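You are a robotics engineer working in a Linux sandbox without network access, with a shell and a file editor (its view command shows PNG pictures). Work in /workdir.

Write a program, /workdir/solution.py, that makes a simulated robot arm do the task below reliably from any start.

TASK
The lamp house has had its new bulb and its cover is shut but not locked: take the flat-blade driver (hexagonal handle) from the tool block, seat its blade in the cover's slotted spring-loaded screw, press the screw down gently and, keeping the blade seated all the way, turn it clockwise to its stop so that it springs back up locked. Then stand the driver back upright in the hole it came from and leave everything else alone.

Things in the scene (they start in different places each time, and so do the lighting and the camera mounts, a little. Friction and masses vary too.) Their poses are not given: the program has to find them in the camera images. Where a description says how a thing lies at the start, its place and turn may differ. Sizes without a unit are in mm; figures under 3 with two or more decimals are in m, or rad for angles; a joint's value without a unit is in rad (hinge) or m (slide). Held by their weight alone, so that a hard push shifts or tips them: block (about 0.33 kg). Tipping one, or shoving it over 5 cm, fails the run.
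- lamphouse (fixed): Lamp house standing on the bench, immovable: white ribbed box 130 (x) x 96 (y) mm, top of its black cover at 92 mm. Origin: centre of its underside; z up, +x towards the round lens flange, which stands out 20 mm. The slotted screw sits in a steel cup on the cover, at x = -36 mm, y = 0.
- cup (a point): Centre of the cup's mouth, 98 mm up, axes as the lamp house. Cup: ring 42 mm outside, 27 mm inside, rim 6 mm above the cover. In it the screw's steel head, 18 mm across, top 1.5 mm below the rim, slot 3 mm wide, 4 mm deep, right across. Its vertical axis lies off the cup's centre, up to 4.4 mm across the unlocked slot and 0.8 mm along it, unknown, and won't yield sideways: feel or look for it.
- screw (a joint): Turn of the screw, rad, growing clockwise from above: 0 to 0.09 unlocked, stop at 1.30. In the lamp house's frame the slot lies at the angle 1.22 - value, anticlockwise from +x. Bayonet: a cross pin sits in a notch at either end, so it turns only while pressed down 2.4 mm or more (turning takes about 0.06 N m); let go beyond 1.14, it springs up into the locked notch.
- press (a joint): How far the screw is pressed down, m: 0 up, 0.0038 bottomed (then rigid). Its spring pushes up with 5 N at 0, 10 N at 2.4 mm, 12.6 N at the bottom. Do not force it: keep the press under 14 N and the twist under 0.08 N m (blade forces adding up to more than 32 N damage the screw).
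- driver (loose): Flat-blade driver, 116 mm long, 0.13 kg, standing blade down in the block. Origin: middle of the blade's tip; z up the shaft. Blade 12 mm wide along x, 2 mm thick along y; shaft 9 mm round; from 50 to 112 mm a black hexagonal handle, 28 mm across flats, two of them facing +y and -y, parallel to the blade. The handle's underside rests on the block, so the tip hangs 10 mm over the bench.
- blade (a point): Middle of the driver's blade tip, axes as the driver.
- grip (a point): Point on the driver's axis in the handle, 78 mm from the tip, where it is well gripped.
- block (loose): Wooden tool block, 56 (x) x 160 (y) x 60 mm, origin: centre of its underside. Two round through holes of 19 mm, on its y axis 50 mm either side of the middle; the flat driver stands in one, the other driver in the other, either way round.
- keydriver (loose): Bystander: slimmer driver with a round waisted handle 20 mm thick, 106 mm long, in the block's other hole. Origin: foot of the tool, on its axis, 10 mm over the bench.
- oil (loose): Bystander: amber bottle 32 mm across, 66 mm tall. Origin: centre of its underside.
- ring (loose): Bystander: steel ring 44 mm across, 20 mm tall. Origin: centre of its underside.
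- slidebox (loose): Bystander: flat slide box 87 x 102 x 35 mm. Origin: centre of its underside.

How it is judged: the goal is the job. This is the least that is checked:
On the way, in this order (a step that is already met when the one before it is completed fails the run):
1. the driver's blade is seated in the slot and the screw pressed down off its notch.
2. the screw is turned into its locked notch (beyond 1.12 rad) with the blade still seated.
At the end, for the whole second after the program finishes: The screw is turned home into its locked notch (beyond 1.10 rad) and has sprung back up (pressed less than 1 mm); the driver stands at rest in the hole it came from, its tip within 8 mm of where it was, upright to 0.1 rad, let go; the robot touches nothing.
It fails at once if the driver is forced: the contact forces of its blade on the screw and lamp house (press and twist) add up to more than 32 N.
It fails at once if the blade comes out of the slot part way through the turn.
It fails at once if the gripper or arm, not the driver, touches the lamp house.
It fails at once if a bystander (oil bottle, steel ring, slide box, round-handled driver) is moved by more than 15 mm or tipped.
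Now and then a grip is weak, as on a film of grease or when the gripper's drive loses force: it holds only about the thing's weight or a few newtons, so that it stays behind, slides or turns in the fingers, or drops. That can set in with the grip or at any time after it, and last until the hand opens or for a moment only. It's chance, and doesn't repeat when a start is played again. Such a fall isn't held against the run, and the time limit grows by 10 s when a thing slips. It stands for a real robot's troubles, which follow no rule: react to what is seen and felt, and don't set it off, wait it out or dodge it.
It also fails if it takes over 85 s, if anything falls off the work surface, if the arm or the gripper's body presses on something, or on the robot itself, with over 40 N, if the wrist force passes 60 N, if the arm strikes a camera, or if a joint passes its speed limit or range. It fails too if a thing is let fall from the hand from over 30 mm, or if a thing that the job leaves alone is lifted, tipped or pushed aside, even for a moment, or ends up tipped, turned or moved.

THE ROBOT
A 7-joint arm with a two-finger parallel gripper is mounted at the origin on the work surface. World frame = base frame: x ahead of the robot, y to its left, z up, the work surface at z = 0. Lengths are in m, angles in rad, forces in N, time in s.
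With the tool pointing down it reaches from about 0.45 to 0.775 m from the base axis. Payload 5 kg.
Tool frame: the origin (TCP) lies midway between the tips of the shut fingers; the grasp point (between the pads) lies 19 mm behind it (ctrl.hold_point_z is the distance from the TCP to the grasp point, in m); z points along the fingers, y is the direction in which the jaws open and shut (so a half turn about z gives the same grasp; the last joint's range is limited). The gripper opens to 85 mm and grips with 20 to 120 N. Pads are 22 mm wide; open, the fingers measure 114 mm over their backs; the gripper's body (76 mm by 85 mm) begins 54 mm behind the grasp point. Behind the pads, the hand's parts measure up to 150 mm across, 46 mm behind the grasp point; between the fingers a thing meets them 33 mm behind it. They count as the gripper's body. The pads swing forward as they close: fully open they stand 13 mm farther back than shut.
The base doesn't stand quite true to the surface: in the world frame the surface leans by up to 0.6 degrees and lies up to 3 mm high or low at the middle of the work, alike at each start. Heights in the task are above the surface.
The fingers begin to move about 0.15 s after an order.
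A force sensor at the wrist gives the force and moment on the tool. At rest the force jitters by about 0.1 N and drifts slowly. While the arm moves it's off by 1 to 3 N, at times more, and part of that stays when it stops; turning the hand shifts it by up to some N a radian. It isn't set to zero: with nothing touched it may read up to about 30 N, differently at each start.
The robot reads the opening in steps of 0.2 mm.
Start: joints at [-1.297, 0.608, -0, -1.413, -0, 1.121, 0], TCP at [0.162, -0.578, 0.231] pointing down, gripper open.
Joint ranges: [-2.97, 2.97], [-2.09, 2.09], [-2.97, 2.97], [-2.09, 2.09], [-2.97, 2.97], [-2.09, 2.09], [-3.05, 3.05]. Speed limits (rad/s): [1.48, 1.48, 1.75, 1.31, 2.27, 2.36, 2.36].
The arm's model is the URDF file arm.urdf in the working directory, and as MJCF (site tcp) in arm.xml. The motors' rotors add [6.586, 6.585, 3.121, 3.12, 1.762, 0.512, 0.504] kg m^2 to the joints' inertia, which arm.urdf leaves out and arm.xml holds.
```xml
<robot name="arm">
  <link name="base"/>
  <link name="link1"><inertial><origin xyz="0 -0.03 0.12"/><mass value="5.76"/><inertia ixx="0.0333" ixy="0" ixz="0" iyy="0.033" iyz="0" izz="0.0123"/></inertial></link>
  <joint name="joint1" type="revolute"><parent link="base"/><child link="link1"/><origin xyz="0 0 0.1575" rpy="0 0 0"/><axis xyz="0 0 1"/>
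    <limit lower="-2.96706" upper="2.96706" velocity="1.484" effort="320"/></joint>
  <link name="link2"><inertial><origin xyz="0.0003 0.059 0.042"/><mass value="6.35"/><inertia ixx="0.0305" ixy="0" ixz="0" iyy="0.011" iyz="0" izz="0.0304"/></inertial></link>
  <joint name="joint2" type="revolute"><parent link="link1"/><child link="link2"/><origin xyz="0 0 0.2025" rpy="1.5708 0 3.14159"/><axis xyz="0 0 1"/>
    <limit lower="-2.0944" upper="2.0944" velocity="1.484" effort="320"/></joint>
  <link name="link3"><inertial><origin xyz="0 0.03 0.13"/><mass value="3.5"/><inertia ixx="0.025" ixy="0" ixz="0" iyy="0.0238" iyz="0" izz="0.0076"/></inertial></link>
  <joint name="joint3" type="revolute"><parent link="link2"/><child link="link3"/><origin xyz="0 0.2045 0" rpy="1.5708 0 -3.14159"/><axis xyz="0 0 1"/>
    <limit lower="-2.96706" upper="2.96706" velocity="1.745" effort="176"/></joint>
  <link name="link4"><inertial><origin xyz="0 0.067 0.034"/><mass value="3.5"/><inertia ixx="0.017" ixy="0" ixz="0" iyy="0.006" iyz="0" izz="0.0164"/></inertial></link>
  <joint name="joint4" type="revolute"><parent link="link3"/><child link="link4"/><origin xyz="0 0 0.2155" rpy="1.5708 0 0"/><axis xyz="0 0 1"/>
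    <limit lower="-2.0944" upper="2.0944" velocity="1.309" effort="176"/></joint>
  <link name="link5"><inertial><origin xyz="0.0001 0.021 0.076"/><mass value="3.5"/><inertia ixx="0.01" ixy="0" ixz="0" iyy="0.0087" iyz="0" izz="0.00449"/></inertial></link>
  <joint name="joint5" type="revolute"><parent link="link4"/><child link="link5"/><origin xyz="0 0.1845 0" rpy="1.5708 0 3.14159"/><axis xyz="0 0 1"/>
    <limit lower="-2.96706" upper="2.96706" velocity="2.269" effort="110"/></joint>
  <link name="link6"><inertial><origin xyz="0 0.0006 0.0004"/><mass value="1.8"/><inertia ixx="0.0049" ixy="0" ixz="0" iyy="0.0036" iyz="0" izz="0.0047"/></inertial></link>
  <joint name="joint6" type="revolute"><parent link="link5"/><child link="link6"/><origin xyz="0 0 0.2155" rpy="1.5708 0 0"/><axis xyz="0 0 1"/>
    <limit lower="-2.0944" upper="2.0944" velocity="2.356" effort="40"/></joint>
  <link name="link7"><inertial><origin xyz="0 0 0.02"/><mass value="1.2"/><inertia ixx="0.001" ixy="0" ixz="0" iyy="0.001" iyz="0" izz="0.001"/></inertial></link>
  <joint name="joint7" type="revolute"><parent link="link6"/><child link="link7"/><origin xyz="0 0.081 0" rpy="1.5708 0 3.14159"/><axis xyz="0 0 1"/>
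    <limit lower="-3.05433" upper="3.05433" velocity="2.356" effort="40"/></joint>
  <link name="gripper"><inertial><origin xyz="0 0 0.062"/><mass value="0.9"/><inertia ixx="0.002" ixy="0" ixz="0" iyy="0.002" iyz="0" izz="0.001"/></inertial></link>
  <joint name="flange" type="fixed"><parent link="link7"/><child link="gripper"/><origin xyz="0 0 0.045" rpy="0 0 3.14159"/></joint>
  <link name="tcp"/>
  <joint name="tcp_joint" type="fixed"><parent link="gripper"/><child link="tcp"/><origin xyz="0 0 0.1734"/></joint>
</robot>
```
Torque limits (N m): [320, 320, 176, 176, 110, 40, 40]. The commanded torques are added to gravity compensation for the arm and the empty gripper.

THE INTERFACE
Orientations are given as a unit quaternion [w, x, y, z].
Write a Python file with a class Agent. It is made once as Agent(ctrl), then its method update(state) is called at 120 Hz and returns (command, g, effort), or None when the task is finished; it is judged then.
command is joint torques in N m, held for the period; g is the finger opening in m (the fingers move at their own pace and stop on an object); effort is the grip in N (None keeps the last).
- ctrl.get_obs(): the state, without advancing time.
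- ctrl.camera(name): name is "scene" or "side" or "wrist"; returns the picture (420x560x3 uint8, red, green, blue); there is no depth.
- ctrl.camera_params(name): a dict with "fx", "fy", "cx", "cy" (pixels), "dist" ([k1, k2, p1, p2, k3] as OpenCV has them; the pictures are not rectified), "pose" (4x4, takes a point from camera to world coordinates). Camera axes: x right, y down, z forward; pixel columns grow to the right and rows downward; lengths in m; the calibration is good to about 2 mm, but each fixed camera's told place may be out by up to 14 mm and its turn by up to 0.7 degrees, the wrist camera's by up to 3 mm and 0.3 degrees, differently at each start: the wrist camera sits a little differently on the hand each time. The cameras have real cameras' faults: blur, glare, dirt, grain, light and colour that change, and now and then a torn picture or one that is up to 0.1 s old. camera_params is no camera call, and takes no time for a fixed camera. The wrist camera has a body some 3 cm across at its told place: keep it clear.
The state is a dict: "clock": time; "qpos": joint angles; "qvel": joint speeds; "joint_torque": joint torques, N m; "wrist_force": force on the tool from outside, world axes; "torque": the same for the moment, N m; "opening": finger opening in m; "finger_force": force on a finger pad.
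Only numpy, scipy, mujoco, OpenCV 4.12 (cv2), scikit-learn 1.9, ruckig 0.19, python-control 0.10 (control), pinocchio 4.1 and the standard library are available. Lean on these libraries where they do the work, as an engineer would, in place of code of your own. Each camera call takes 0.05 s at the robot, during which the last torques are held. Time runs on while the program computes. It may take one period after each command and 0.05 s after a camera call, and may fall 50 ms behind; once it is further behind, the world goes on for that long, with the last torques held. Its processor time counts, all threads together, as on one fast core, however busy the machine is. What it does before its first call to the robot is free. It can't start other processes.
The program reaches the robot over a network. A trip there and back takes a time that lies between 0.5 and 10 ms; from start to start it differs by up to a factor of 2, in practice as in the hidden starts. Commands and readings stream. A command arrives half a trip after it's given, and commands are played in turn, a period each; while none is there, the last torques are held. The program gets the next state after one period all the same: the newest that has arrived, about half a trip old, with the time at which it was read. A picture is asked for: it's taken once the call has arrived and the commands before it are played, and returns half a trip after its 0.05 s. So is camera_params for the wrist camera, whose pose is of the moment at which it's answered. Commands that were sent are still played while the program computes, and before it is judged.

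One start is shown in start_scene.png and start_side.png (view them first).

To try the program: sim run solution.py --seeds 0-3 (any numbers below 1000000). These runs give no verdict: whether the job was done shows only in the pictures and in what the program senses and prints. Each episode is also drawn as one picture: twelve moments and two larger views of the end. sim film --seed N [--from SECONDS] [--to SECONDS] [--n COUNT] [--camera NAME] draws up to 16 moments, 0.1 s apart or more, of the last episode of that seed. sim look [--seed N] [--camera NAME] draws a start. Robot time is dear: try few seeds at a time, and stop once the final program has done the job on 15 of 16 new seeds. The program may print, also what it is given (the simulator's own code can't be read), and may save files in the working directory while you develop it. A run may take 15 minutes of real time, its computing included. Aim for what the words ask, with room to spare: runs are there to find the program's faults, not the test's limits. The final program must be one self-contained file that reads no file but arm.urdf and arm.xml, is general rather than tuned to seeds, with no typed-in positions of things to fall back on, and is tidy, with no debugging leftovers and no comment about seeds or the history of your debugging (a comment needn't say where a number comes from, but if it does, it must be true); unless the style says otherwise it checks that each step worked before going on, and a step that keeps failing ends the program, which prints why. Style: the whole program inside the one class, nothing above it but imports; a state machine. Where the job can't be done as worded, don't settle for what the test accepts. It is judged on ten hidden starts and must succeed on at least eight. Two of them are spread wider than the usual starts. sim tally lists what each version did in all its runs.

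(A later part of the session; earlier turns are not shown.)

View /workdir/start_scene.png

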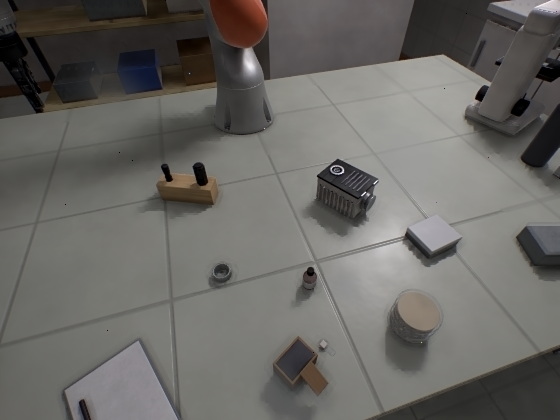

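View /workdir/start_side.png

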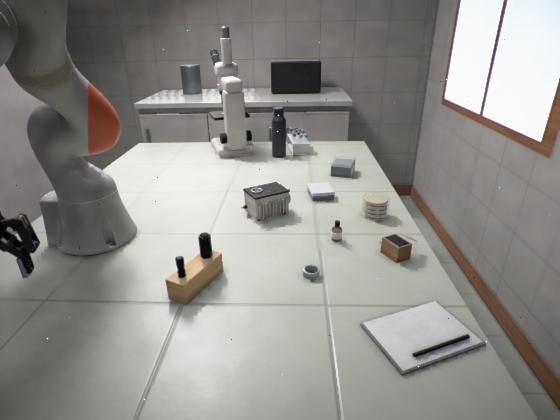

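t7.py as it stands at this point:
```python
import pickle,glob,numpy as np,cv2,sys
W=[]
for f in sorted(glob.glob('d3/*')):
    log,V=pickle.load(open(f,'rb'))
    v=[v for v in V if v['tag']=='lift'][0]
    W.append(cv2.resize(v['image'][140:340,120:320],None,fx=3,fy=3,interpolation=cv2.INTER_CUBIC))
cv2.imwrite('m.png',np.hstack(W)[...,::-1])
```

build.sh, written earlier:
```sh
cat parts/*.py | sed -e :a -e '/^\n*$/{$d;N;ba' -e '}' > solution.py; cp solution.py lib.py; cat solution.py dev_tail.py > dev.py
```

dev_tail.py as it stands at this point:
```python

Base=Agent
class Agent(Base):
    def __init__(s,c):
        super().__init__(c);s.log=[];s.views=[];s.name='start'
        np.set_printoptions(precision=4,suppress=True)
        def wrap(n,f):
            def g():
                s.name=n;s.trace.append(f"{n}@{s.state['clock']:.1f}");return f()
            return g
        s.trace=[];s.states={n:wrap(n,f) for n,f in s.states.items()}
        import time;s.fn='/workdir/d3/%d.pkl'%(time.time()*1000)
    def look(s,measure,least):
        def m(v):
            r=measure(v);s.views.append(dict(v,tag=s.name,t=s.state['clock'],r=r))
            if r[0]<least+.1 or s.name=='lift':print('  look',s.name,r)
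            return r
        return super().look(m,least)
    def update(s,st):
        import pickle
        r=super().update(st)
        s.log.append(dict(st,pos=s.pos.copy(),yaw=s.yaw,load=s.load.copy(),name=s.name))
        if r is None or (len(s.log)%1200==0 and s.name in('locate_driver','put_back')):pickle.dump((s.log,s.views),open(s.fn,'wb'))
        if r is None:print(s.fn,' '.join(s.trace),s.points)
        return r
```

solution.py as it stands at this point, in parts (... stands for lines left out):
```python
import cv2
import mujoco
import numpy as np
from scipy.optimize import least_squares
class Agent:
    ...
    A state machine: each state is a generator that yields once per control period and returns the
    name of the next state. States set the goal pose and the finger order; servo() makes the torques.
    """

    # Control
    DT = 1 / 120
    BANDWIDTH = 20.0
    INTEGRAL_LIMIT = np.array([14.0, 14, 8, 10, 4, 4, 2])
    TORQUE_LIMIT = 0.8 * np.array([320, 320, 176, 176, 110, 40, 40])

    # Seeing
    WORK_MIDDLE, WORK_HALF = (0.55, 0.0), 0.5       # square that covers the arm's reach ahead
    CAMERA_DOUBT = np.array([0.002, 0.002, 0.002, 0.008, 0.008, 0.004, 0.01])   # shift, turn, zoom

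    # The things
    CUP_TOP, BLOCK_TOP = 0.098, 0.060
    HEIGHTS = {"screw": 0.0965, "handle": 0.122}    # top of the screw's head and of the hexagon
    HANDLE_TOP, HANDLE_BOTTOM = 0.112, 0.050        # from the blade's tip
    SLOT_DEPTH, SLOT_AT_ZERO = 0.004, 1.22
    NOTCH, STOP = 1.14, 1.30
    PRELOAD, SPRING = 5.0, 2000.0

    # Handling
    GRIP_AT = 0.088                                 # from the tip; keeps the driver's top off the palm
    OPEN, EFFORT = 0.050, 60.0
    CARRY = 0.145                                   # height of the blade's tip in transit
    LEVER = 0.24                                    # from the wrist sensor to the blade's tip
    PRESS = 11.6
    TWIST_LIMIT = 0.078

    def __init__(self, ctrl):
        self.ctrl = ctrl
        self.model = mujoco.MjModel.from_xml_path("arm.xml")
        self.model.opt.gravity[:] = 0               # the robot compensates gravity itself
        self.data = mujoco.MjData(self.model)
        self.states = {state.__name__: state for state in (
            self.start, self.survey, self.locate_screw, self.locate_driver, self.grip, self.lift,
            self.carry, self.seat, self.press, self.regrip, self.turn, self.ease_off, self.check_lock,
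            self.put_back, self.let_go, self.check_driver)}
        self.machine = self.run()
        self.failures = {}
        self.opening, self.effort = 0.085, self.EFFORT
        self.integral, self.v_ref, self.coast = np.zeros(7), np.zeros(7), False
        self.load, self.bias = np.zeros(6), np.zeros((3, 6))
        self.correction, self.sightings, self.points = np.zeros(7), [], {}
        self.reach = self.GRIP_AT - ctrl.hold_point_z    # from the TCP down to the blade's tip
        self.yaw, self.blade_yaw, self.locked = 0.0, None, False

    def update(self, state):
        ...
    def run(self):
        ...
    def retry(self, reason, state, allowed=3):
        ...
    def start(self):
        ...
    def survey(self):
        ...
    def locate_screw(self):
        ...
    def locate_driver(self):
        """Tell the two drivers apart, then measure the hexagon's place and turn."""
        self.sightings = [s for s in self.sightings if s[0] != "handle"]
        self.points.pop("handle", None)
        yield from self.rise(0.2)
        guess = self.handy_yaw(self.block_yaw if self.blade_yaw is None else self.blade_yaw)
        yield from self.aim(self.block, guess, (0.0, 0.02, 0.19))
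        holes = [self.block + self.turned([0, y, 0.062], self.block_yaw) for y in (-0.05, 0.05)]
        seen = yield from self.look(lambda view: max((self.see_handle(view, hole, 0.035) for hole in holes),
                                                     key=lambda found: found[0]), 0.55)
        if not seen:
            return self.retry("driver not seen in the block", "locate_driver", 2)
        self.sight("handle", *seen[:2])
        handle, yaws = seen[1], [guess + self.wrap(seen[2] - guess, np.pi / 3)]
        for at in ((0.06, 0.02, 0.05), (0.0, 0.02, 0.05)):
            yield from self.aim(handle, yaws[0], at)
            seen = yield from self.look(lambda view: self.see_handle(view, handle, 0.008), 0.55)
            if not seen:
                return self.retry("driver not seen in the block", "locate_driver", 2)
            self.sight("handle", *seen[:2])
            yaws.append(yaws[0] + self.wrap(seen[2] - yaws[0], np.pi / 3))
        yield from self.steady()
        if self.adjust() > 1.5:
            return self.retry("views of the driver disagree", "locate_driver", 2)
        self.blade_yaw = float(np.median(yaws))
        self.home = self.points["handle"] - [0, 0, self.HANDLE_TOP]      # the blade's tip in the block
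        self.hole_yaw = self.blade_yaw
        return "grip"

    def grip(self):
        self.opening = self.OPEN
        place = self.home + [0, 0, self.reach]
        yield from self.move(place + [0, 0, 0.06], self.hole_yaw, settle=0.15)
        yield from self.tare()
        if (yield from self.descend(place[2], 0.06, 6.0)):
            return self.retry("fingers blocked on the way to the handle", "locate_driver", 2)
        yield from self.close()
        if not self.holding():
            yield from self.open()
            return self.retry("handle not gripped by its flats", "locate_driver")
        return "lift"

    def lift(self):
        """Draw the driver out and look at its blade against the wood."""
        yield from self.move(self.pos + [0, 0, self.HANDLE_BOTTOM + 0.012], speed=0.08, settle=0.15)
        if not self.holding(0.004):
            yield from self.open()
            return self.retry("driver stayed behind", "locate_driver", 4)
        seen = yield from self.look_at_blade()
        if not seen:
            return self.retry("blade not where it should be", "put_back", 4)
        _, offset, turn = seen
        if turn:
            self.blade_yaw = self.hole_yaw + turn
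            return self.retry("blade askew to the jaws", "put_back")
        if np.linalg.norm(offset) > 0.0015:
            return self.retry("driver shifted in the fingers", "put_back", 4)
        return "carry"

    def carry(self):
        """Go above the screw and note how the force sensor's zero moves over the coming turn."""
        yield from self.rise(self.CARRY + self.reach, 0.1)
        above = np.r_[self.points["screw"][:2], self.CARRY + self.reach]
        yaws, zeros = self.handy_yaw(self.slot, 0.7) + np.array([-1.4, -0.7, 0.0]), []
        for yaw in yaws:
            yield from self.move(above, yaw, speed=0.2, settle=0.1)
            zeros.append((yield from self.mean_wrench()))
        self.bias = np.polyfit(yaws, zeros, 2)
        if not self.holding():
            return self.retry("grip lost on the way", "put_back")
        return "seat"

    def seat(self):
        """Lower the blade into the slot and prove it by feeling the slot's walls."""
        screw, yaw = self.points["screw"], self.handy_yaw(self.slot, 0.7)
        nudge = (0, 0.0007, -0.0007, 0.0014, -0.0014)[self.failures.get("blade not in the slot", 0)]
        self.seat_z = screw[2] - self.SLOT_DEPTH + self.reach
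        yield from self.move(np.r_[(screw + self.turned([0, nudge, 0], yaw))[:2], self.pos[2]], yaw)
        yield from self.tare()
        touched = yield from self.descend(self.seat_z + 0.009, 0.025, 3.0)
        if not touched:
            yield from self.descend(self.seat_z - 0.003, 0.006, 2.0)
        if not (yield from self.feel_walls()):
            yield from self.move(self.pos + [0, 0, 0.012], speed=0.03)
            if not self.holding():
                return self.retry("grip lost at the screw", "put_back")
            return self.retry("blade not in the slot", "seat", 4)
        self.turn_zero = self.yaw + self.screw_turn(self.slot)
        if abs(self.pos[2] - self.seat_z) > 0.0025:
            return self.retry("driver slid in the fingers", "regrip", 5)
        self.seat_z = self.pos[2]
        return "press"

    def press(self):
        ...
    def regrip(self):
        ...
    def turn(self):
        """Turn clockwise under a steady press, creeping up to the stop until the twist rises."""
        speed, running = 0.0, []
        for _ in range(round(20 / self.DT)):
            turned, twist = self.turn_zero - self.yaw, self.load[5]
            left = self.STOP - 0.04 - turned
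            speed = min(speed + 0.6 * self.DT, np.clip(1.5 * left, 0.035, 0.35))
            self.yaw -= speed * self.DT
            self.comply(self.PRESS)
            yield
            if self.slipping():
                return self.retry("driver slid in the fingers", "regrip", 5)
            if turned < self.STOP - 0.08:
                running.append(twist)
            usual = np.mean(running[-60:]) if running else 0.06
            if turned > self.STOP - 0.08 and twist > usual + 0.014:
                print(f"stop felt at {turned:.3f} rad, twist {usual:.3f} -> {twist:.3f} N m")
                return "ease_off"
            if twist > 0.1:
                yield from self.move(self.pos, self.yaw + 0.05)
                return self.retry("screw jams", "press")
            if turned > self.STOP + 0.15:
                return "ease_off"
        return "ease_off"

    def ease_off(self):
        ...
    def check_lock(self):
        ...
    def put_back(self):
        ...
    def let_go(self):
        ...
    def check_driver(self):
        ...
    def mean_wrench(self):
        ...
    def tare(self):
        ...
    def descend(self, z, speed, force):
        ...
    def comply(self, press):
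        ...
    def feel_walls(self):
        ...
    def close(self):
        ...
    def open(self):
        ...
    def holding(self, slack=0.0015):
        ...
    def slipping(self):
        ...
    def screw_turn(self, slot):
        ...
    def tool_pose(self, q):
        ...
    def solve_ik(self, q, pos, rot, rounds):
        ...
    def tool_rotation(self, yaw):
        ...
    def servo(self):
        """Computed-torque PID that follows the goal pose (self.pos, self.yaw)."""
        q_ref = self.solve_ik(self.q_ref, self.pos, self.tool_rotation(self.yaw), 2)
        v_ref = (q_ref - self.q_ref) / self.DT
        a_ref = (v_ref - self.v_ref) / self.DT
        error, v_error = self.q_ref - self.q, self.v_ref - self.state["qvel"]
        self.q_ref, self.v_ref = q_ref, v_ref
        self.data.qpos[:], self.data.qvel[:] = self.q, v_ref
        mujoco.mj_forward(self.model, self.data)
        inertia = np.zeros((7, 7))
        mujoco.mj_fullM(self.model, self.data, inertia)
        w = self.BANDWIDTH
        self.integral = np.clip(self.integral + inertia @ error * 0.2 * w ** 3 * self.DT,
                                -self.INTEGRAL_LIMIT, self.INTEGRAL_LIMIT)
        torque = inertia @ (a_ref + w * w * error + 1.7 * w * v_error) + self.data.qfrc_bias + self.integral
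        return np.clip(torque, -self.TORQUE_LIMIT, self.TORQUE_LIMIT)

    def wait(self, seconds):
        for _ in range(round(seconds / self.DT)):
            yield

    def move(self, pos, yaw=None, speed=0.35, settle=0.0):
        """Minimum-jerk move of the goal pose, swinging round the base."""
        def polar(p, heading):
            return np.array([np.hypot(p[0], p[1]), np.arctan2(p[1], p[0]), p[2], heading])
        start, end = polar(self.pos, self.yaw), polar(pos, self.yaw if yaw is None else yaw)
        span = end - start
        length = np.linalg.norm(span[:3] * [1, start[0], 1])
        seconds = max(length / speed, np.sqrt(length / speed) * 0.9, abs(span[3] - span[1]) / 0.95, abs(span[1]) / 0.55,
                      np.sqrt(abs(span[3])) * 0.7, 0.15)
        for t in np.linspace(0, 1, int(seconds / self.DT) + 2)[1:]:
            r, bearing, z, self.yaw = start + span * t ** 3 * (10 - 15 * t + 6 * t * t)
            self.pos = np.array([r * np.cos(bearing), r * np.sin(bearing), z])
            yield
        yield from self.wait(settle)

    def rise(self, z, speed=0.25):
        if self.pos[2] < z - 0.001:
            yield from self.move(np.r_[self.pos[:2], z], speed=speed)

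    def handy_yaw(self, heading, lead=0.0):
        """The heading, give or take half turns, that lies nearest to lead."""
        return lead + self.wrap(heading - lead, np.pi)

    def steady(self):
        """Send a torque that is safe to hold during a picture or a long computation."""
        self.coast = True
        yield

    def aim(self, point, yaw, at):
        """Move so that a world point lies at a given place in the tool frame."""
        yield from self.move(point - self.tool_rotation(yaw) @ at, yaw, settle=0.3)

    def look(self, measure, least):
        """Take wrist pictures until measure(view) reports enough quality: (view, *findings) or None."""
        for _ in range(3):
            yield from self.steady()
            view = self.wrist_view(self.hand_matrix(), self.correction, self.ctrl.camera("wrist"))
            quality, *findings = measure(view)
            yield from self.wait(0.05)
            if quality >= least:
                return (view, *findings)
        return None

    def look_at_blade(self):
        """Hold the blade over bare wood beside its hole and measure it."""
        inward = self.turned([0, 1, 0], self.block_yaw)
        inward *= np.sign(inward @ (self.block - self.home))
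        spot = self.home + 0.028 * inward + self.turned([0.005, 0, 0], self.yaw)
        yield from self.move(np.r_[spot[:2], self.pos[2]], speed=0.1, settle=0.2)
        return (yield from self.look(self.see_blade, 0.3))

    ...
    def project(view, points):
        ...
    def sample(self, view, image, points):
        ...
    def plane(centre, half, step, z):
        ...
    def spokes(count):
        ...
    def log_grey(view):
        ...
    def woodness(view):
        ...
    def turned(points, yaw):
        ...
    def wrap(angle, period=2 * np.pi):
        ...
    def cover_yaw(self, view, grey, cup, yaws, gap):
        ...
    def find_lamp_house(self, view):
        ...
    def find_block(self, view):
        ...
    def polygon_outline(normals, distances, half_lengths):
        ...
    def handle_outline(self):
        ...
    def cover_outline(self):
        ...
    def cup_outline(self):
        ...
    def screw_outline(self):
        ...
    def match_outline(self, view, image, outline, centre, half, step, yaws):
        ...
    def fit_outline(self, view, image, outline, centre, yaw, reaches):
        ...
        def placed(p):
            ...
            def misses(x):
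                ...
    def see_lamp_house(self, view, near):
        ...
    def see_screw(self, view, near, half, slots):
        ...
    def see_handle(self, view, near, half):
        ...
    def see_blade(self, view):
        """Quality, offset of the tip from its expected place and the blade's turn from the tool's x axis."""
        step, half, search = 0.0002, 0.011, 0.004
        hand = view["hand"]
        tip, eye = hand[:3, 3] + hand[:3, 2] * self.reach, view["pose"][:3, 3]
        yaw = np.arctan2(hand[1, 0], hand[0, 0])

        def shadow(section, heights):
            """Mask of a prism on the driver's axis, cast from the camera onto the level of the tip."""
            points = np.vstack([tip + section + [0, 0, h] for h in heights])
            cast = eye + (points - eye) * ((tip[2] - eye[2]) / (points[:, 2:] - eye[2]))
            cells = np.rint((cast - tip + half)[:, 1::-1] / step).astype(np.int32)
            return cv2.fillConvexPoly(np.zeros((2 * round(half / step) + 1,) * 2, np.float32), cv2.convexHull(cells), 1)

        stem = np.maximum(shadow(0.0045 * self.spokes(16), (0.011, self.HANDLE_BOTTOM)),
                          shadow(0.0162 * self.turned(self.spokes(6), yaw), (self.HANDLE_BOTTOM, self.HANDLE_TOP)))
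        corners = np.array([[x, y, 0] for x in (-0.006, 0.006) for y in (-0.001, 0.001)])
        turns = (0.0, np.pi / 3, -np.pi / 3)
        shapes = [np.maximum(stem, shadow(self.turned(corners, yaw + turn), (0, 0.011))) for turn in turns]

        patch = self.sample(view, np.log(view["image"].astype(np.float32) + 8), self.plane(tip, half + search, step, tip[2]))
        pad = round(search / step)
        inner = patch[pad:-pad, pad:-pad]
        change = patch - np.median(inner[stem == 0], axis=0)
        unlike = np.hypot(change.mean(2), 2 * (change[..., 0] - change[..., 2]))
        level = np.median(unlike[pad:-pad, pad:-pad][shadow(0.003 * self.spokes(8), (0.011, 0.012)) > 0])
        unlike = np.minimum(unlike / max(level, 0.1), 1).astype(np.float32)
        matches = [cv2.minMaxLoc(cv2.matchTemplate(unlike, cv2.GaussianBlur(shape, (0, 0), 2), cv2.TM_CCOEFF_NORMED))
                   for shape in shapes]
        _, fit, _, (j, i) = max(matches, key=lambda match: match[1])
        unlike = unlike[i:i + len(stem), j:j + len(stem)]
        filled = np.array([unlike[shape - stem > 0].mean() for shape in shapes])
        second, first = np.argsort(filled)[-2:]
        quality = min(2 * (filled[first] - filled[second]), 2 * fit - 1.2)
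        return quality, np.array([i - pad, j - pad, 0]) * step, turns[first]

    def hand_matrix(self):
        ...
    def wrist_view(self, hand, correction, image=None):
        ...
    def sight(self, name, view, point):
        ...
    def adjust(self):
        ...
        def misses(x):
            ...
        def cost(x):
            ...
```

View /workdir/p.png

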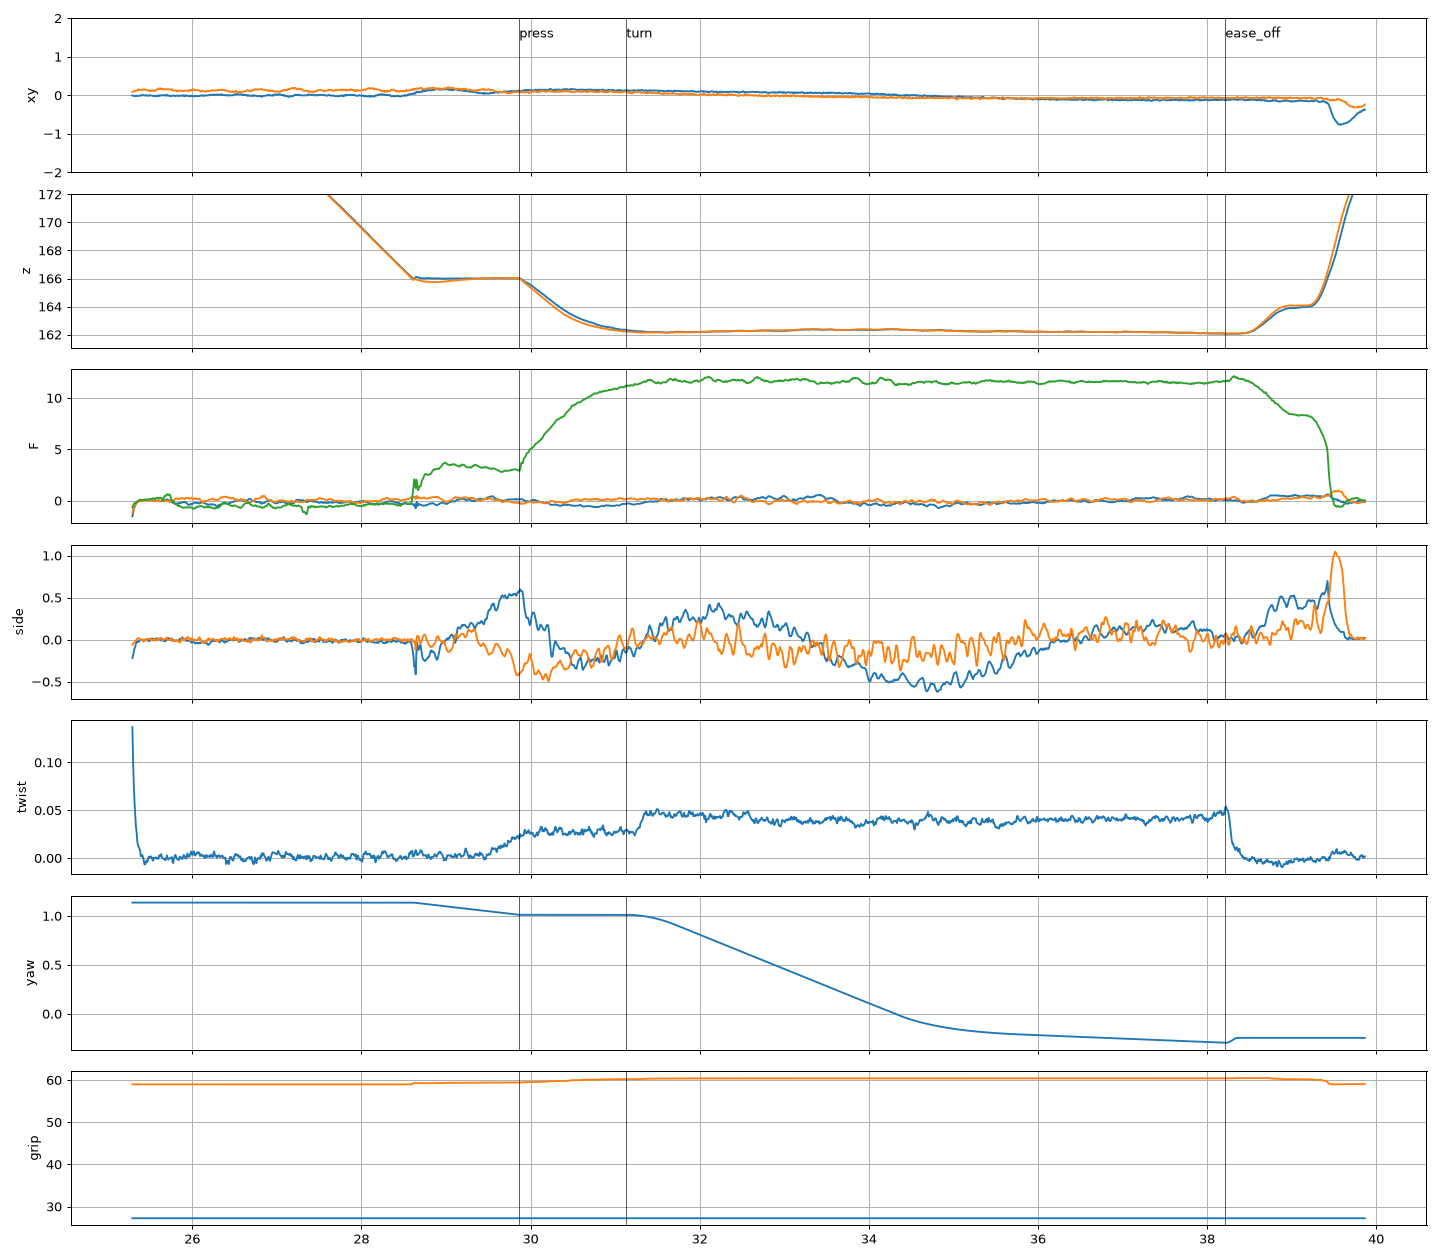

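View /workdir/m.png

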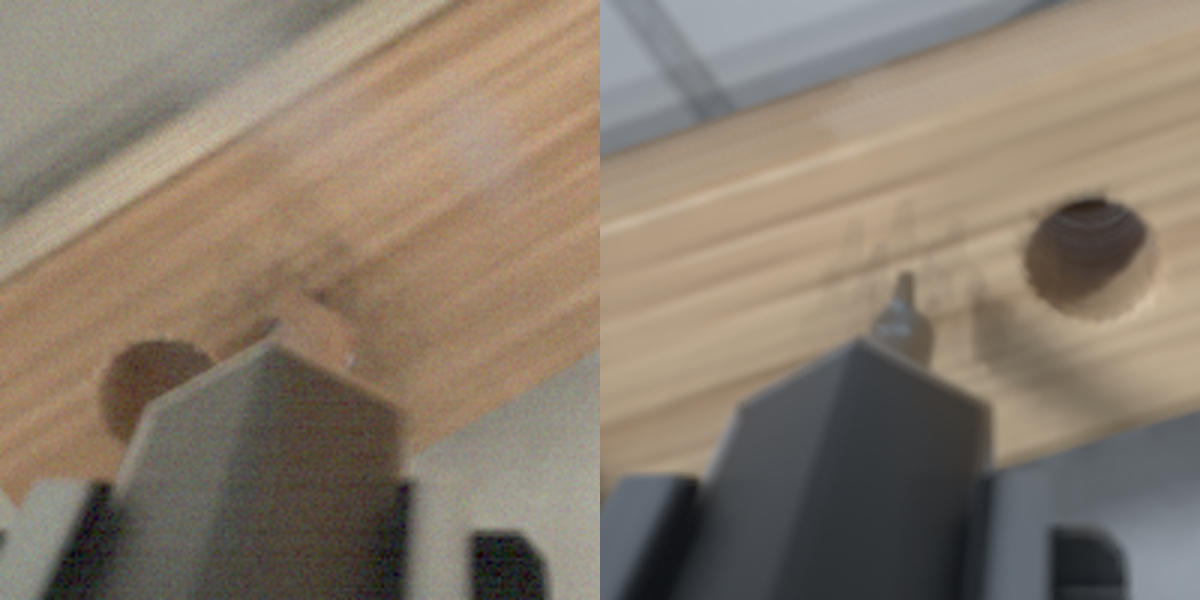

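```bash
cd /workdir; cat > t8.py <<'E'
import pickle,glob,numpy as np,mujoco
from scipy.signal import savgol_filter as sg
np.set_printoptions(precision=2,suppress=True)
m=mujoco.MjModel.from_xml_path('arm.xml');m.opt.gravity[:]=0;D=mujoco.MjData(m)
for f in sorted(glob.glob('d2/*'))+sorted(glob.glob('d1/*')):
    log,V=pickle.load(open(f,'rb'));log=[l for l in log if .6<l['clock']<15]
    g=lambda k:np.array([l[k] for l in log]);t=g('clock');v=g('qvel');q=g('qpos');tau=g('tau')
    a=sg(v,21,2,deriv=1,delta=1/120,axis=0);vs=sg(v,21,2,axis=0);R=[]
    for i in range(len(t)):
        D.qpos[:]=q[i];D.qvel[:]=vs[i];D.qacc[:]=a[i];mujoco.mj_inverse(m,D);R.append(D.qfrc_inverse.copy())
    R=np.array(R);dR=np.gradient(R,axis=0);ts=sg(tau,21,2,axis=0)
    ok=np.convolve(np.r_[0,np.diff(t)>.02],np.ones(31),'same')==0
    C=np.array([np.linalg.lstsq(np.c_[vs[:,j],np.tanh(vs[:,j]/.01),R[:,j],dR[:,j]][ok],ts[ok,j],rcond=None)[0] for j in range(7)]).T
    print('visc',C[0],'coul',C[1],'gain',C[2],'lag',C[3])
E
python t8.py
```

```text
visc [   4.46   10.99 2568.8     3.32 3816.49    0.56    0.45] coul [ -0.19  -0.39 -26.26  -0.17 -38.38  -0.01  -0.03] gain [1.09 1.19 1.11 1.13 1.07 1.12 1.02] lag [1.   1.7  1.03 1.28 1.11 1.15 0.89]
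visc [     4.46      7.92    249.34      2.67 -14666.72      0.5       0.45] coul [ -0.21  -0.25  -2.67  -0.13 146.59  -0.01  -0.02] gain [1.07 1.17 1.08 1.12 1.04 1.1  1.04] lag [0.9  1.3  0.99 0.86 0.92 0.67 0.76]
visc [    4.36     0.34 14894.03     1.43  3152.63     0.53     0.44] coul [  -0.14   -0.11 -149.41   -0.14  -31.73   -0.02   -0.02] gain [1.06 1.04 1.06 1.04 1.04 1.09 1.01] lag [0.95 0.44 1.12 0.58 0.93 0.99 0.83]
visc [   4.46    8.41 4886.      2.64 2712.76    0.53    0.46] coul [ -0.19  -0.25 -49.48  -0.1  -27.34  -0.01  -0.03] gain [1.05 1.17 1.05 1.09 1.03 1.13 1.02] lag [0.71 1.41 0.73 1.01 0.99 1.09 0.73]
visc [    4.29     7.57 24160.58     2.46  1039.92     0.54     0.45] coul [  -0.1    -0.31 -242.48   -0.09  -10.59   -0.01   -0.02] gain [1.04 1.13 1.04 1.09 1.03 1.13 1.01] lag [0.72 1.36 0.85 1.01 1.14 1.13 0.76]
visc [    4.45     5.2  14046.2      2.56   987.54     0.53     0.44] coul [  -0.19   -0.11 -141.21   -0.11  -10.1    -0.01   -0.01] gain [1.03 1.13 1.04 1.09 1.02 1.12 1.02] lag [0.72 1.08 0.82 1.03 0.85 1.07 0.73]
```

```bash
cd /workdir; cat > ed.py <<'E'
import glob
def rep(a,b):
    hits=[f for f in glob.glob('parts/*.py') if a in open(f).read()]
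    assert len(hits)==1 and open(hits[0]).read().count(a)==1,(hits,a)
    s=open(hits[0]).read();open(hits[0],'w').write(s.replace(a,b))
def between(a,b,new):
    hits=[f for f in glob.glob('parts/*.py') if a in open(f).read()]
    assert len(hits)==1,(hits,a)
    s=open(hits[0]).read();i=s.index(a);j=s.index(b,i+1) if b else len(s)
    open(hits[0],'w').write(s[:i]+new+s[j:])
E
python - <<'E'
from ed import *
rep("    INTEGRAL_LIMIT =","    DAMPING = np.array([4.2, 4.2, 2.0, 2.2, 1.0, 0.5, 0.45])      # viscous joint friction, N m s\n    INTEGRAL_LIMIT =")
rep("""        torque = inertia @ (a_ref + w * w * error + 1.7 * w * v_error) + self.data.qfrc_bias + self.integral
""","""        torque = (inertia @ (a_ref + w * w * error + 1.7 * w * v_error) + self.data.qfrc_bias
                  + self.DAMPING * v_ref + self.integral)
""")
between("    def look_at_blade",None,"")
between("    def lift(self)","    def carry",'''    def lift(self):
        """Draw the driver out; its weight must come with it."""
        yield from self.move(np.r_[self.pos[:2], self.CARRY + self.reach], speed=0.09, settle=0.1)
        yield from self.wait(0.15)
        if not self.holding(0.004):
            yield from self.open()
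            return self.retry("driver stayed behind", "locate_driver", 4)
        return "check_blade"

    def check_blade(self):
        """See against the bare bench which pair of flats the blade is parallel to, and that nothing has slid."""
        looks = []
        for spot in ((-0.045, 0, 0), (-0.07, 0.03, 0), (-0.03, -0.07, 0)):
            place = self.home + self.turned(spot, self.block_yaw)
            yield from self.move(np.r_[place[:2], self.pos[2]], speed=0.12, settle=0.2)
            seen = yield from self.look(self.see_blade, 0.65, 1)
            if seen:
                looks.append(seen[1:])
                if np.diff(np.sort(seen[2]))[-1] > 0.25:
                    break
        if not looks or min(np.linalg.norm(offset) for offset, _ in looks) > 0.0015:
            return self.retry("driver shifted in the fingers", "put_back", 4)
        filled = np.mean([filled for _, filled in looks], axis=0)
        skews = self.SKEWS[np.argsort(-filled)]
        self.tries = [(skews[0], nudge) for nudge in (0, 0.0007, -0.0007)] + [(skew, 0) for skew in skews[1:]]
        if np.diff(np.sort(filled))[-1] < 0.2:
            self.tries.sort(key=lambda attempt: abs(attempt[1]))
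        return "carry"

''')
rep("self.grip, self.lift,\n","self.grip, self.lift, self.check_blade,\n")
rep("    SLOT_DEPTH,","    SKEWS = np.array([0, np.pi / 3, -np.pi / 3])    # how the blade can lie to the flats that are gripped\n    SLOT_DEPTH,")
rep("def look(self, measure, least):","def look(self, measure, least, pictures=3):")
rep("for _ in range(3):","for _ in range(pictures):")
rep("        turns = (0.0, np.pi / 3, -np.pi / 3)\n","")
rep("yaw + turn), (0, 0.011))) for turn in turns]","yaw + skew), (0, 0.011))) for skew in self.SKEWS]")
between("        second, first = np.argsort",None,"        return fit, np.array([i - pad, j - pad, 0]) * step, filled\n\n")
rep("Quality, offset of the tip from its expected place and the blade's turn from the tool's x axis.","Quality, offset of the tip from its expected place, and how well each skew's blade is filled.")
rep("yaws, zeros = self.handy_yaw(self.slot, 0.7) +","yaws, zeros = self.handy_yaw(self.slot - self.tries[0][0], 0.7) +")
between("        screw, yaw = self.points[\"screw\"], self.handy_yaw","        yield from self.tare()",'''        skew, nudge = self.tries[0]
        screw = self.points["screw"] + self.turned([0, nudge, 0], self.slot)
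        self.seat_z = screw[2] - self.SLOT_DEPTH + self.reach
        yield from self.move(np.r_[screw[:2], self.pos[2]], self.handy_yaw(self.slot - skew, 0.7))
''')
rep('''            return self.retry("blade not in the slot", "seat", 4)''','''            self.tries.append(self.tries.pop(0))
            return self.retry("blade not in the slot", "seat" if self.tries[0][0] == skew else "carry", 5)''')
rep("self.handy_yaw(self.block_yaw if self.blade_yaw is None else self.blade_yaw)","self.handy_yaw(self.block_yaw)")
rep("self.yaw, self.blade_yaw, self.locked = 0.0, None, False","self.yaw, self.locked = 0.0, False")
rep("        self.blade_yaw = float(np.median(yaws))\n","        self.hole_yaw = float(np.median(yaws))\n")
rep("        self.hole_yaw = self.blade_yaw\n","")
rep("left = self.STOP - 0.04 - turned","left = self.STOP - turned")
rep("np.clip(1.5 * left, 0.035, 0.35)","np.clip(1.5 * left, 0.06, 0.35)")
rep("twist > usual + 0.014","twist > min(usual + 0.016, max(self.TWIST_LIMIT, usual + 0.008))")
rep("TWIST_LIMIT = 0.078","TWIST_LIMIT = 0.075")
E
sed -i "s/def look(s,measure,least):/def look(s,measure,least,n=3):/; s/look(m,least)/look(m,least,n)/; s/s.name=='lift'/s.name=='check_blade'/" dev_tail.py; sh build.sh; rm d3/*; sim run dev.py --seeds 6,8,9,10 | grep -v drawn; sed -i "s/'lift'/'check_blade'/; s/fx=3,fy=3/fx=2,fy=2/" t7.py; python t7.py
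```

View /workdir/m.png

```text
seed 6: ran (47.18 s, 0.77 s of it while the program computed)
  peaks (forces smoothed over 0.04 s; joint_speed as a share of its limit): {'wrist_N': 10.72, 'joint_speed': 0.75}
  printed:
      look check_blade (0.9185976386070251, array([0.    , 0.0006, 0.    ]), array([0.3336, 0.5735, 0.2583], dtype=float32))
      look check_blade (0.9066136479377747, array([0.    , 0.0006, 0.    ]), array([0.4336, 0.72  , 0.3545], dtype=float32))
    stop felt at 1.320 rad, twist 0.038 -> 0.054 N m
    slot seen at a turn of 1.295 rad
    45.6 s: done: screw locked, driver back 0.3 mm from where it was
    /workdir/d3/1799222163771.pkl start@0.0 survey@0.1 locate_screw@1.2 locate_driver@10.8 grip@15.8 lift@18.3 check_blade@20.0 carry@21.7 seat@24.9 press@29.7 turn@30.9 ease_off@36.4 check_lock@38.0 put_back@39.0 let_go@43.5 check_driver@44.9 {'screw': array([0.5383, 0.1379, 0.0999]), 'handle': array([ 0.5842, -0.0248,  0.1238])}
seed 8: ran (47.89 s, 0.56 s of it while the program computed)
  peaks (forces smoothed over 0.04 s; joint_speed as a share of its limit): {'wrist_N': 10.63, 'joint_speed': 0.97}
  printed:
      look check_blade (0.9888043999671936, array([0.0004, 0.0002, 0.    ]), array([0.8025, 0.2244, 0.1562], dtype=float32))
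    stop felt at 1.322 rad, twist 0.040 -> 0.057 N m
    slot seen at a turn of 1.293 rad
    46.4 s: done: screw locked, driver back 0.5 mm from where it was
    /workdir/d3/1799222163830.pkl start@0.0 survey@0.1 locate_screw@0.6 locate_driver@10.6 grip@15.7 lift@18.2 check_blade@20.0 carry@20.8 seat@24.8 press@29.6 turn@30.9 ease_off@36.4 check_lock@38.0 put_back@39.0 let_go@44.2 check_driver@45.6 {'screw': array([0.5213, 0.2011, 0.1   ]), 'handle': array([ 0.5338, -0.1111,  0.1228])}
seed 9: ran (50.51 s, 0.33 s of it while the program computed)
  peaks (forces smoothed over 0.04 s; joint_speed as a share of its limit): {'wrist_N': 10.7, 'joint_speed': 0.77}
  printed:
      look check_blade (0.9825735092163086, array([0.0004, 0.0002, 0.    ]), array([0.199 , 0.3169, 0.7437], dtype=float32))
    stop felt at 1.326 rad, twist 0.039 -> 0.056 N m
    slot seen at a turn of 1.298 rad
    49.0 s: done: screw locked, driver back 0.6 mm from where it was
    /workdir/d3/1799222163660.pkl start@0.0 survey@0.1 locate_screw@0.6 locate_driver@10.4 grip@15.9 lift@18.5 check_blade@20.2 carry@21.1 seat@27.1 press@32.0 turn@33.2 ease_off@38.7 check_lock@40.3 put_back@41.3 let_go@46.9 check_driver@48.3 {'screw': array([0.5786, 0.1177, 0.0993]), 'handle': array([ 0.4138, -0.2044,  0.1227])}
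seed 10: ran (50.74 s, 0.57 s of it while the program computed)
  peaks (forces smoothed over 0.04 s; joint_speed as a share of its limit): {'wrist_N': 10.11, 'joint_speed': 0.75}
  printed:
      look check_blade (0.9338473081588745, array([0.0004, 0.0006, 0.    ]), array([0.8363, 0.36  , 0.306 ], dtype=float32))
    stop felt at 1.325 rad, twist 0.033 -> 0.049 N m
    slot seen at a turn of 1.316 rad
    49.2 s: done: screw locked, driver back 0.1 mm from where it was
    /workdir/d3/1799222163858.pkl start@0.0 survey@0.1 locate_screw@0.6 locate_driver@10.6 grip@16.1 lift@18.6 check_blade@20.4 carry@21.3 seat@26.3 press@31.2 turn@32.4 ease_off@38.0 check_lock@39.6 put_back@40.6 let_go@47.1 check_driver@48.5 {'screw': array([0.5782, 0.1301, 0.0982]), 'handle': array([ 0.4302, -0.3737,  0.1207])}
4 run
```

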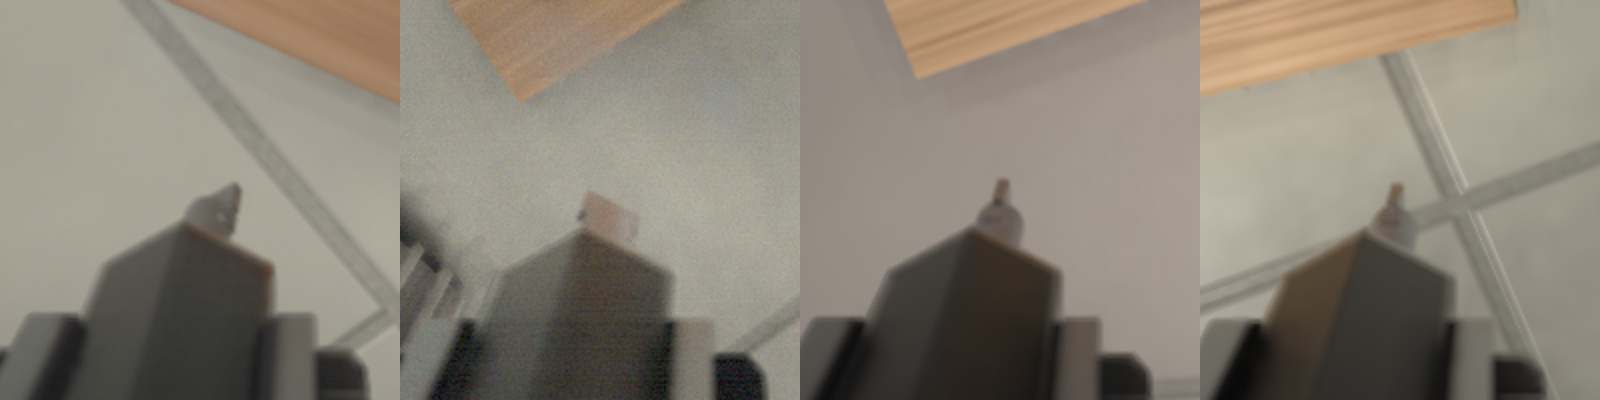

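```bash
cd /workdir; python - <<'E'
from ed import *
between("    def move(self","    def rise",'''    def move(self, pos, yaw=None, speed=0.35, settle=0.0):
        """Minimum-jerk move of the goal pose, swinging round the base, well inside the joints' speed limits."""
        def polar(p, heading):
            return np.array([np.hypot(p[0], p[1]), np.arctan2(p[1], p[0]), p[2], heading])

        def goal(share):
            r, bearing, z, heading = start + span * share
            return np.array([r * np.cos(bearing), r * np.sin(bearing), z]), heading

        start = polar(self.pos, self.yaw)
        span = polar(pos, self.yaw if yaw is None else yaw) - start
        joints = [self.q_ref]
        for share in np.linspace(0, 1, 7)[1:]:
            p, heading = goal(share)
            joints.append(self.solve_ik(joints[-1], p, self.tool_rotation(heading), 3))
        at_full_speed = 6 * (abs(np.diff(joints, axis=0)) / self.SPEED_LIMIT).max()
        length = np.linalg.norm(span[:3] * [1, start[0], 1])
        seconds = max(length / speed, np.sqrt(length / speed) * 0.9, at_full_speed * 1.875 / 0.75,
                      np.sqrt(abs(span[3])) * 0.7, 0.15)
        for t in np.linspace(0, 1, int(seconds / self.DT) + 2)[1:]:
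            self.pos, self.yaw = goal(t ** 3 * (10 - 15 * t + 6 * t * t))
            yield
        yield from self.wait(settle)

''')
rep("    TORQUE_LIMIT =","    SPEED_LIMIT = np.array([1.48, 1.48, 1.75, 1.31, 2.27, 2.36, 2.36])\n    TORQUE_LIMIT =")
E
sh build.sh; sim run dev.py --seeds 11-18 | grep -v drawn | cut -c1-420
```

```text
seed 11: ran (48.47 s, 0.53 s of it while the program computed)
  peaks (forces smoothed over 0.04 s; joint_speed as a share of its limit): {'wrist_N': 10.55, 'joint_speed': 0.75}
  printed:
      look check_blade (0.9860134124755859, array([0.    , 0.0004, 0.    ]), array([0.8455, 0.2591, 0.1923], dtype=float32))
    stop felt at 1.325 rad, twist 0.037 -> 0.056 N m
    slot seen at a turn of 1.287 rad
    47.0 s: done: screw locked, driver back 0.5 mm from where it was
    /workdir/d3/1799222245444.pkl start@0.0 survey@0.1 locate_screw@0.6 locate_driver@10.2 grip@15.3 lift@17.8 check_blade@19.6 carry@20.4 seat@24.9 press@29.8 turn@30.9 ease_off@36.4 check_lock@38.1 put_back@39.1 let_go@44.9 check_driver@46.2 {'screw': array([0.5007, 0.1669, 0.0987]), 'handle': array([ 0.5477, -0.2632,  0.121 ])}
seed 12: ran (51.13 s, 0.36 s of it while the program computed)
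  peaks (forces smoothed over 0.04 s; joint_speed as a share of its limit): {'wrist_N': 10.26, 'joint_speed': 0.75}
  printed:
      look check_blade (0.9774285554885864, array([0.    , 0.0006, 0.    ]), array([0.7219, 0.2725, 0.1745], dtype=float32))
    stop felt at 1.311 rad, twist 0.049 -> 0.066 N m
    slot seen at a turn of 1.304 rad
    49.6 s: done: screw locked, driver back 0.2 mm from where it was
    /workdir/d3/1799222245315.pkl start@0.0 survey@0.1 locate_screw@0.6 locate_driver@10.4 grip@16.1 lift@18.7 check_blade@20.4 carry@21.3 seat@27.1 press@32.0 turn@33.2 ease_off@38.5 check_lock@40.1 put_back@41.1 let_go@47.5 check_driver@48.9 {'screw': array([0.5118, 0.2166, 0.1004]), 'handle': array([ 0.5648, -0.3927,  0.1219])}
seed 13: ran (48.03 s, 0.57 s of it while the program computed)
  peaks (forces smoothed over 0.04 s; joint_speed as a share of its limit): {'wrist_N': 10.38, 'joint_speed': 0.75}
  printed:
      look check_blade (0.988065779209137, array([0.    , 0.0002, 0.    ]), array([0.8337, 0.2448, 0.1909], dtype=float32))
    stop felt at 1.343 rad, twist 0.046 -> 0.062 N m
    slot seen at a turn of 1.287 rad
    46.5 s: done: screw locked, driver back 0.1 mm from where it was
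    /workdir/d3/1799222245377.pkl start@0.0 survey@0.1 locate_screw@0.7 locate_driver@10.3 grip@15.1 lift@17.7 check_blade@19.4 carry@20.3 seat@24.6 press@28.8 turn@29.9 ease_off@35.7 check_lock@37.4 put_back@38.4 let_go@44.4 check_driver@45.8 {'screw': array([0.5735, 0.2019, 0.1   ]), 'handle': array([ 0.5001, -0.2346,  0.123 ])}
seed 14: ran (48.41 s, 0.51 s of it while the program computed)
  peaks (forces smoothed over 0.04 s; joint_speed as a share of its limit): {'wrist_N': 10.22, 'joint_speed': 0.75}
  printed:
      look check_blade (0.9815318584442139, array([0.    , 0.0004, 0.    ]), array([0.2001, 0.3298, 0.7076], dtype=float32))
    stop felt at 1.318 rad, twist 0.040 -> 0.056 N m
    slot seen at a turn of 1.296 rad
    46.9 s: done: screw locked, driver back 0.6 mm from where it was
    /workdir/d3/1799222245559.pkl start@0.0 survey@0.1 locate_screw@0.6 locate_driver@10.2 grip@15.0 lift@17.5 check_blade@19.3 carry@20.1 seat@25.5 press@30.2 turn@31.4 ease_off@36.8 check_lock@38.4 put_back@39.4 let_go@44.8 check_driver@46.2 {'screw': array([0.5766, 0.1249, 0.0989]), 'handle': array([ 0.4967, -0.1847,  0.1231])}
seed 15: ran (50.31 s, 0.57 s of it while the program computed)
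  peaks (forces smoothed over 0.04 s; joint_speed as a share of its limit): {'wrist_N': 19.26, 'joint_speed': 0.75}
  printed:
      look check_blade (0.9865719079971313, array([0.0002, 0.0002, 0.    ]), array([0.7482, 0.2106, 0.1577], dtype=float32))
    stop felt at 1.331 rad, twist 0.048 -> 0.064 N m
    slot seen at a turn of 1.304 rad
    48.8 s: done: screw locked, driver back 0.1 mm from where it was
    /workdir/d3/1799222306741.pkl start@0.0 survey@0.1 locate_screw@0.6 locate_driver@10.4 grip@15.8 lift@18.3 check_blade@20.0 carry@20.9 seat@25.9 press@30.6 turn@31.7 ease_off@37.3 check_lock@39.0 put_back@39.9 let_go@46.7 check_driver@48.0 {'screw': array([0.5522, 0.2075, 0.1   ]), 'handle': array([ 0.4396, -0.3474,  0.1223])}
seed 16: ran (49.18 s, 0.71 s of it while the program computed)
  peaks (forces smoothed over 0.04 s; joint_speed as a share of its limit): {'wrist_N': 25.06, 'joint_speed': 0.77}
  printed:
      look check_blade (0.9887493848800659, array([0.    , 0.0008, 0.    ]), array([0.7712, 0.2374, 0.1738], dtype=float32))
    stop felt at 1.323 rad, twist 0.029 -> 0.046 N m
    slot seen at a turn of 1.298 rad
    47.7 s: done: screw locked, driver back 0.2 mm from where it was
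    /workdir/d3/1799222309205.pkl start@0.0 survey@0.1 locate_screw@1.2 locate_driver@10.6 grip@16.6 lift@19.2 check_blade@20.9 carry@21.8 seat@26.1 press@30.9 turn@32.0 ease_off@37.4 check_lock@39.1 put_back@40.0 let_go@45.6 check_driver@46.9 {'screw': array([0.569 , 0.1178, 0.0994]), 'handle': array([ 0.658 , -0.185 ,  0.1226])}
seed 17: ran (47.99 s, 0.55 s of it while the program computed)
  peaks (forces smoothed over 0.04 s; joint_speed as a share of its limit): {'wrist_N': 10.39, 'joint_speed': 0.75}
  printed:
      look check_blade (0.9888250231742859, array([0.    , 0.0006, 0.    ]), array([0.8091, 0.262 , 0.1975], dtype=float32))
    stop felt at 1.313 rad, twist 0.038 -> 0.056 N m
    slot seen at a turn of 1.286 rad
    46.5 s: done: screw locked, driver back 0.1 mm from where it was
    /workdir/d3/1799222310526.pkl start@0.0 survey@0.1 locate_screw@0.6 locate_driver@10.1 grip@15.3 lift@17.8 check_blade@19.6 carry@20.4 seat@24.7 press@29.7 turn@30.9 ease_off@36.1 check_lock@37.8 put_back@38.8 let_go@44.4 check_driver@45.7 {'screw': array([0.5655, 0.117 , 0.0998]), 'handle': array([ 0.527 , -0.2585,  0.1222])}
seed 18: ran (48.54 s, 0.72 s of it while the program computed)
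  peaks (forces smoothed over 0.04 s; joint_speed as a share of its limit): {'wrist_N': 10.59, 'joint_speed': 0.75}
  printed:
      look check_blade (0.9626970887184143, array([-0.0002,  0.0004,  0.    ]), array([0.7654, 0.2841, 0.2371], dtype=float32))
    stop felt at 1.313 rad, twist 0.040 -> 0.057 N m
    slot seen at a turn of 1.293 rad
    47.0 s: done: screw locked, driver back 0.3 mm from where it was
    /workdir/d3/1799222312080.pkl start@0.0 survey@0.1 locate_screw@1.2 locate_driver@10.9 grip@16.3 lift@18.8 check_blade@20.6 carry@21.4 seat@25.6 press@30.4 turn@31.6 ease_off@36.8 check_lock@38.5 put_back@39.5 let_go@44.9 check_driver@46.3 {'screw': array([0.5243, 0.1933, 0.1006]), 'handle': array([ 0.5921, -0.1603,  0.1226])}
8 run
```

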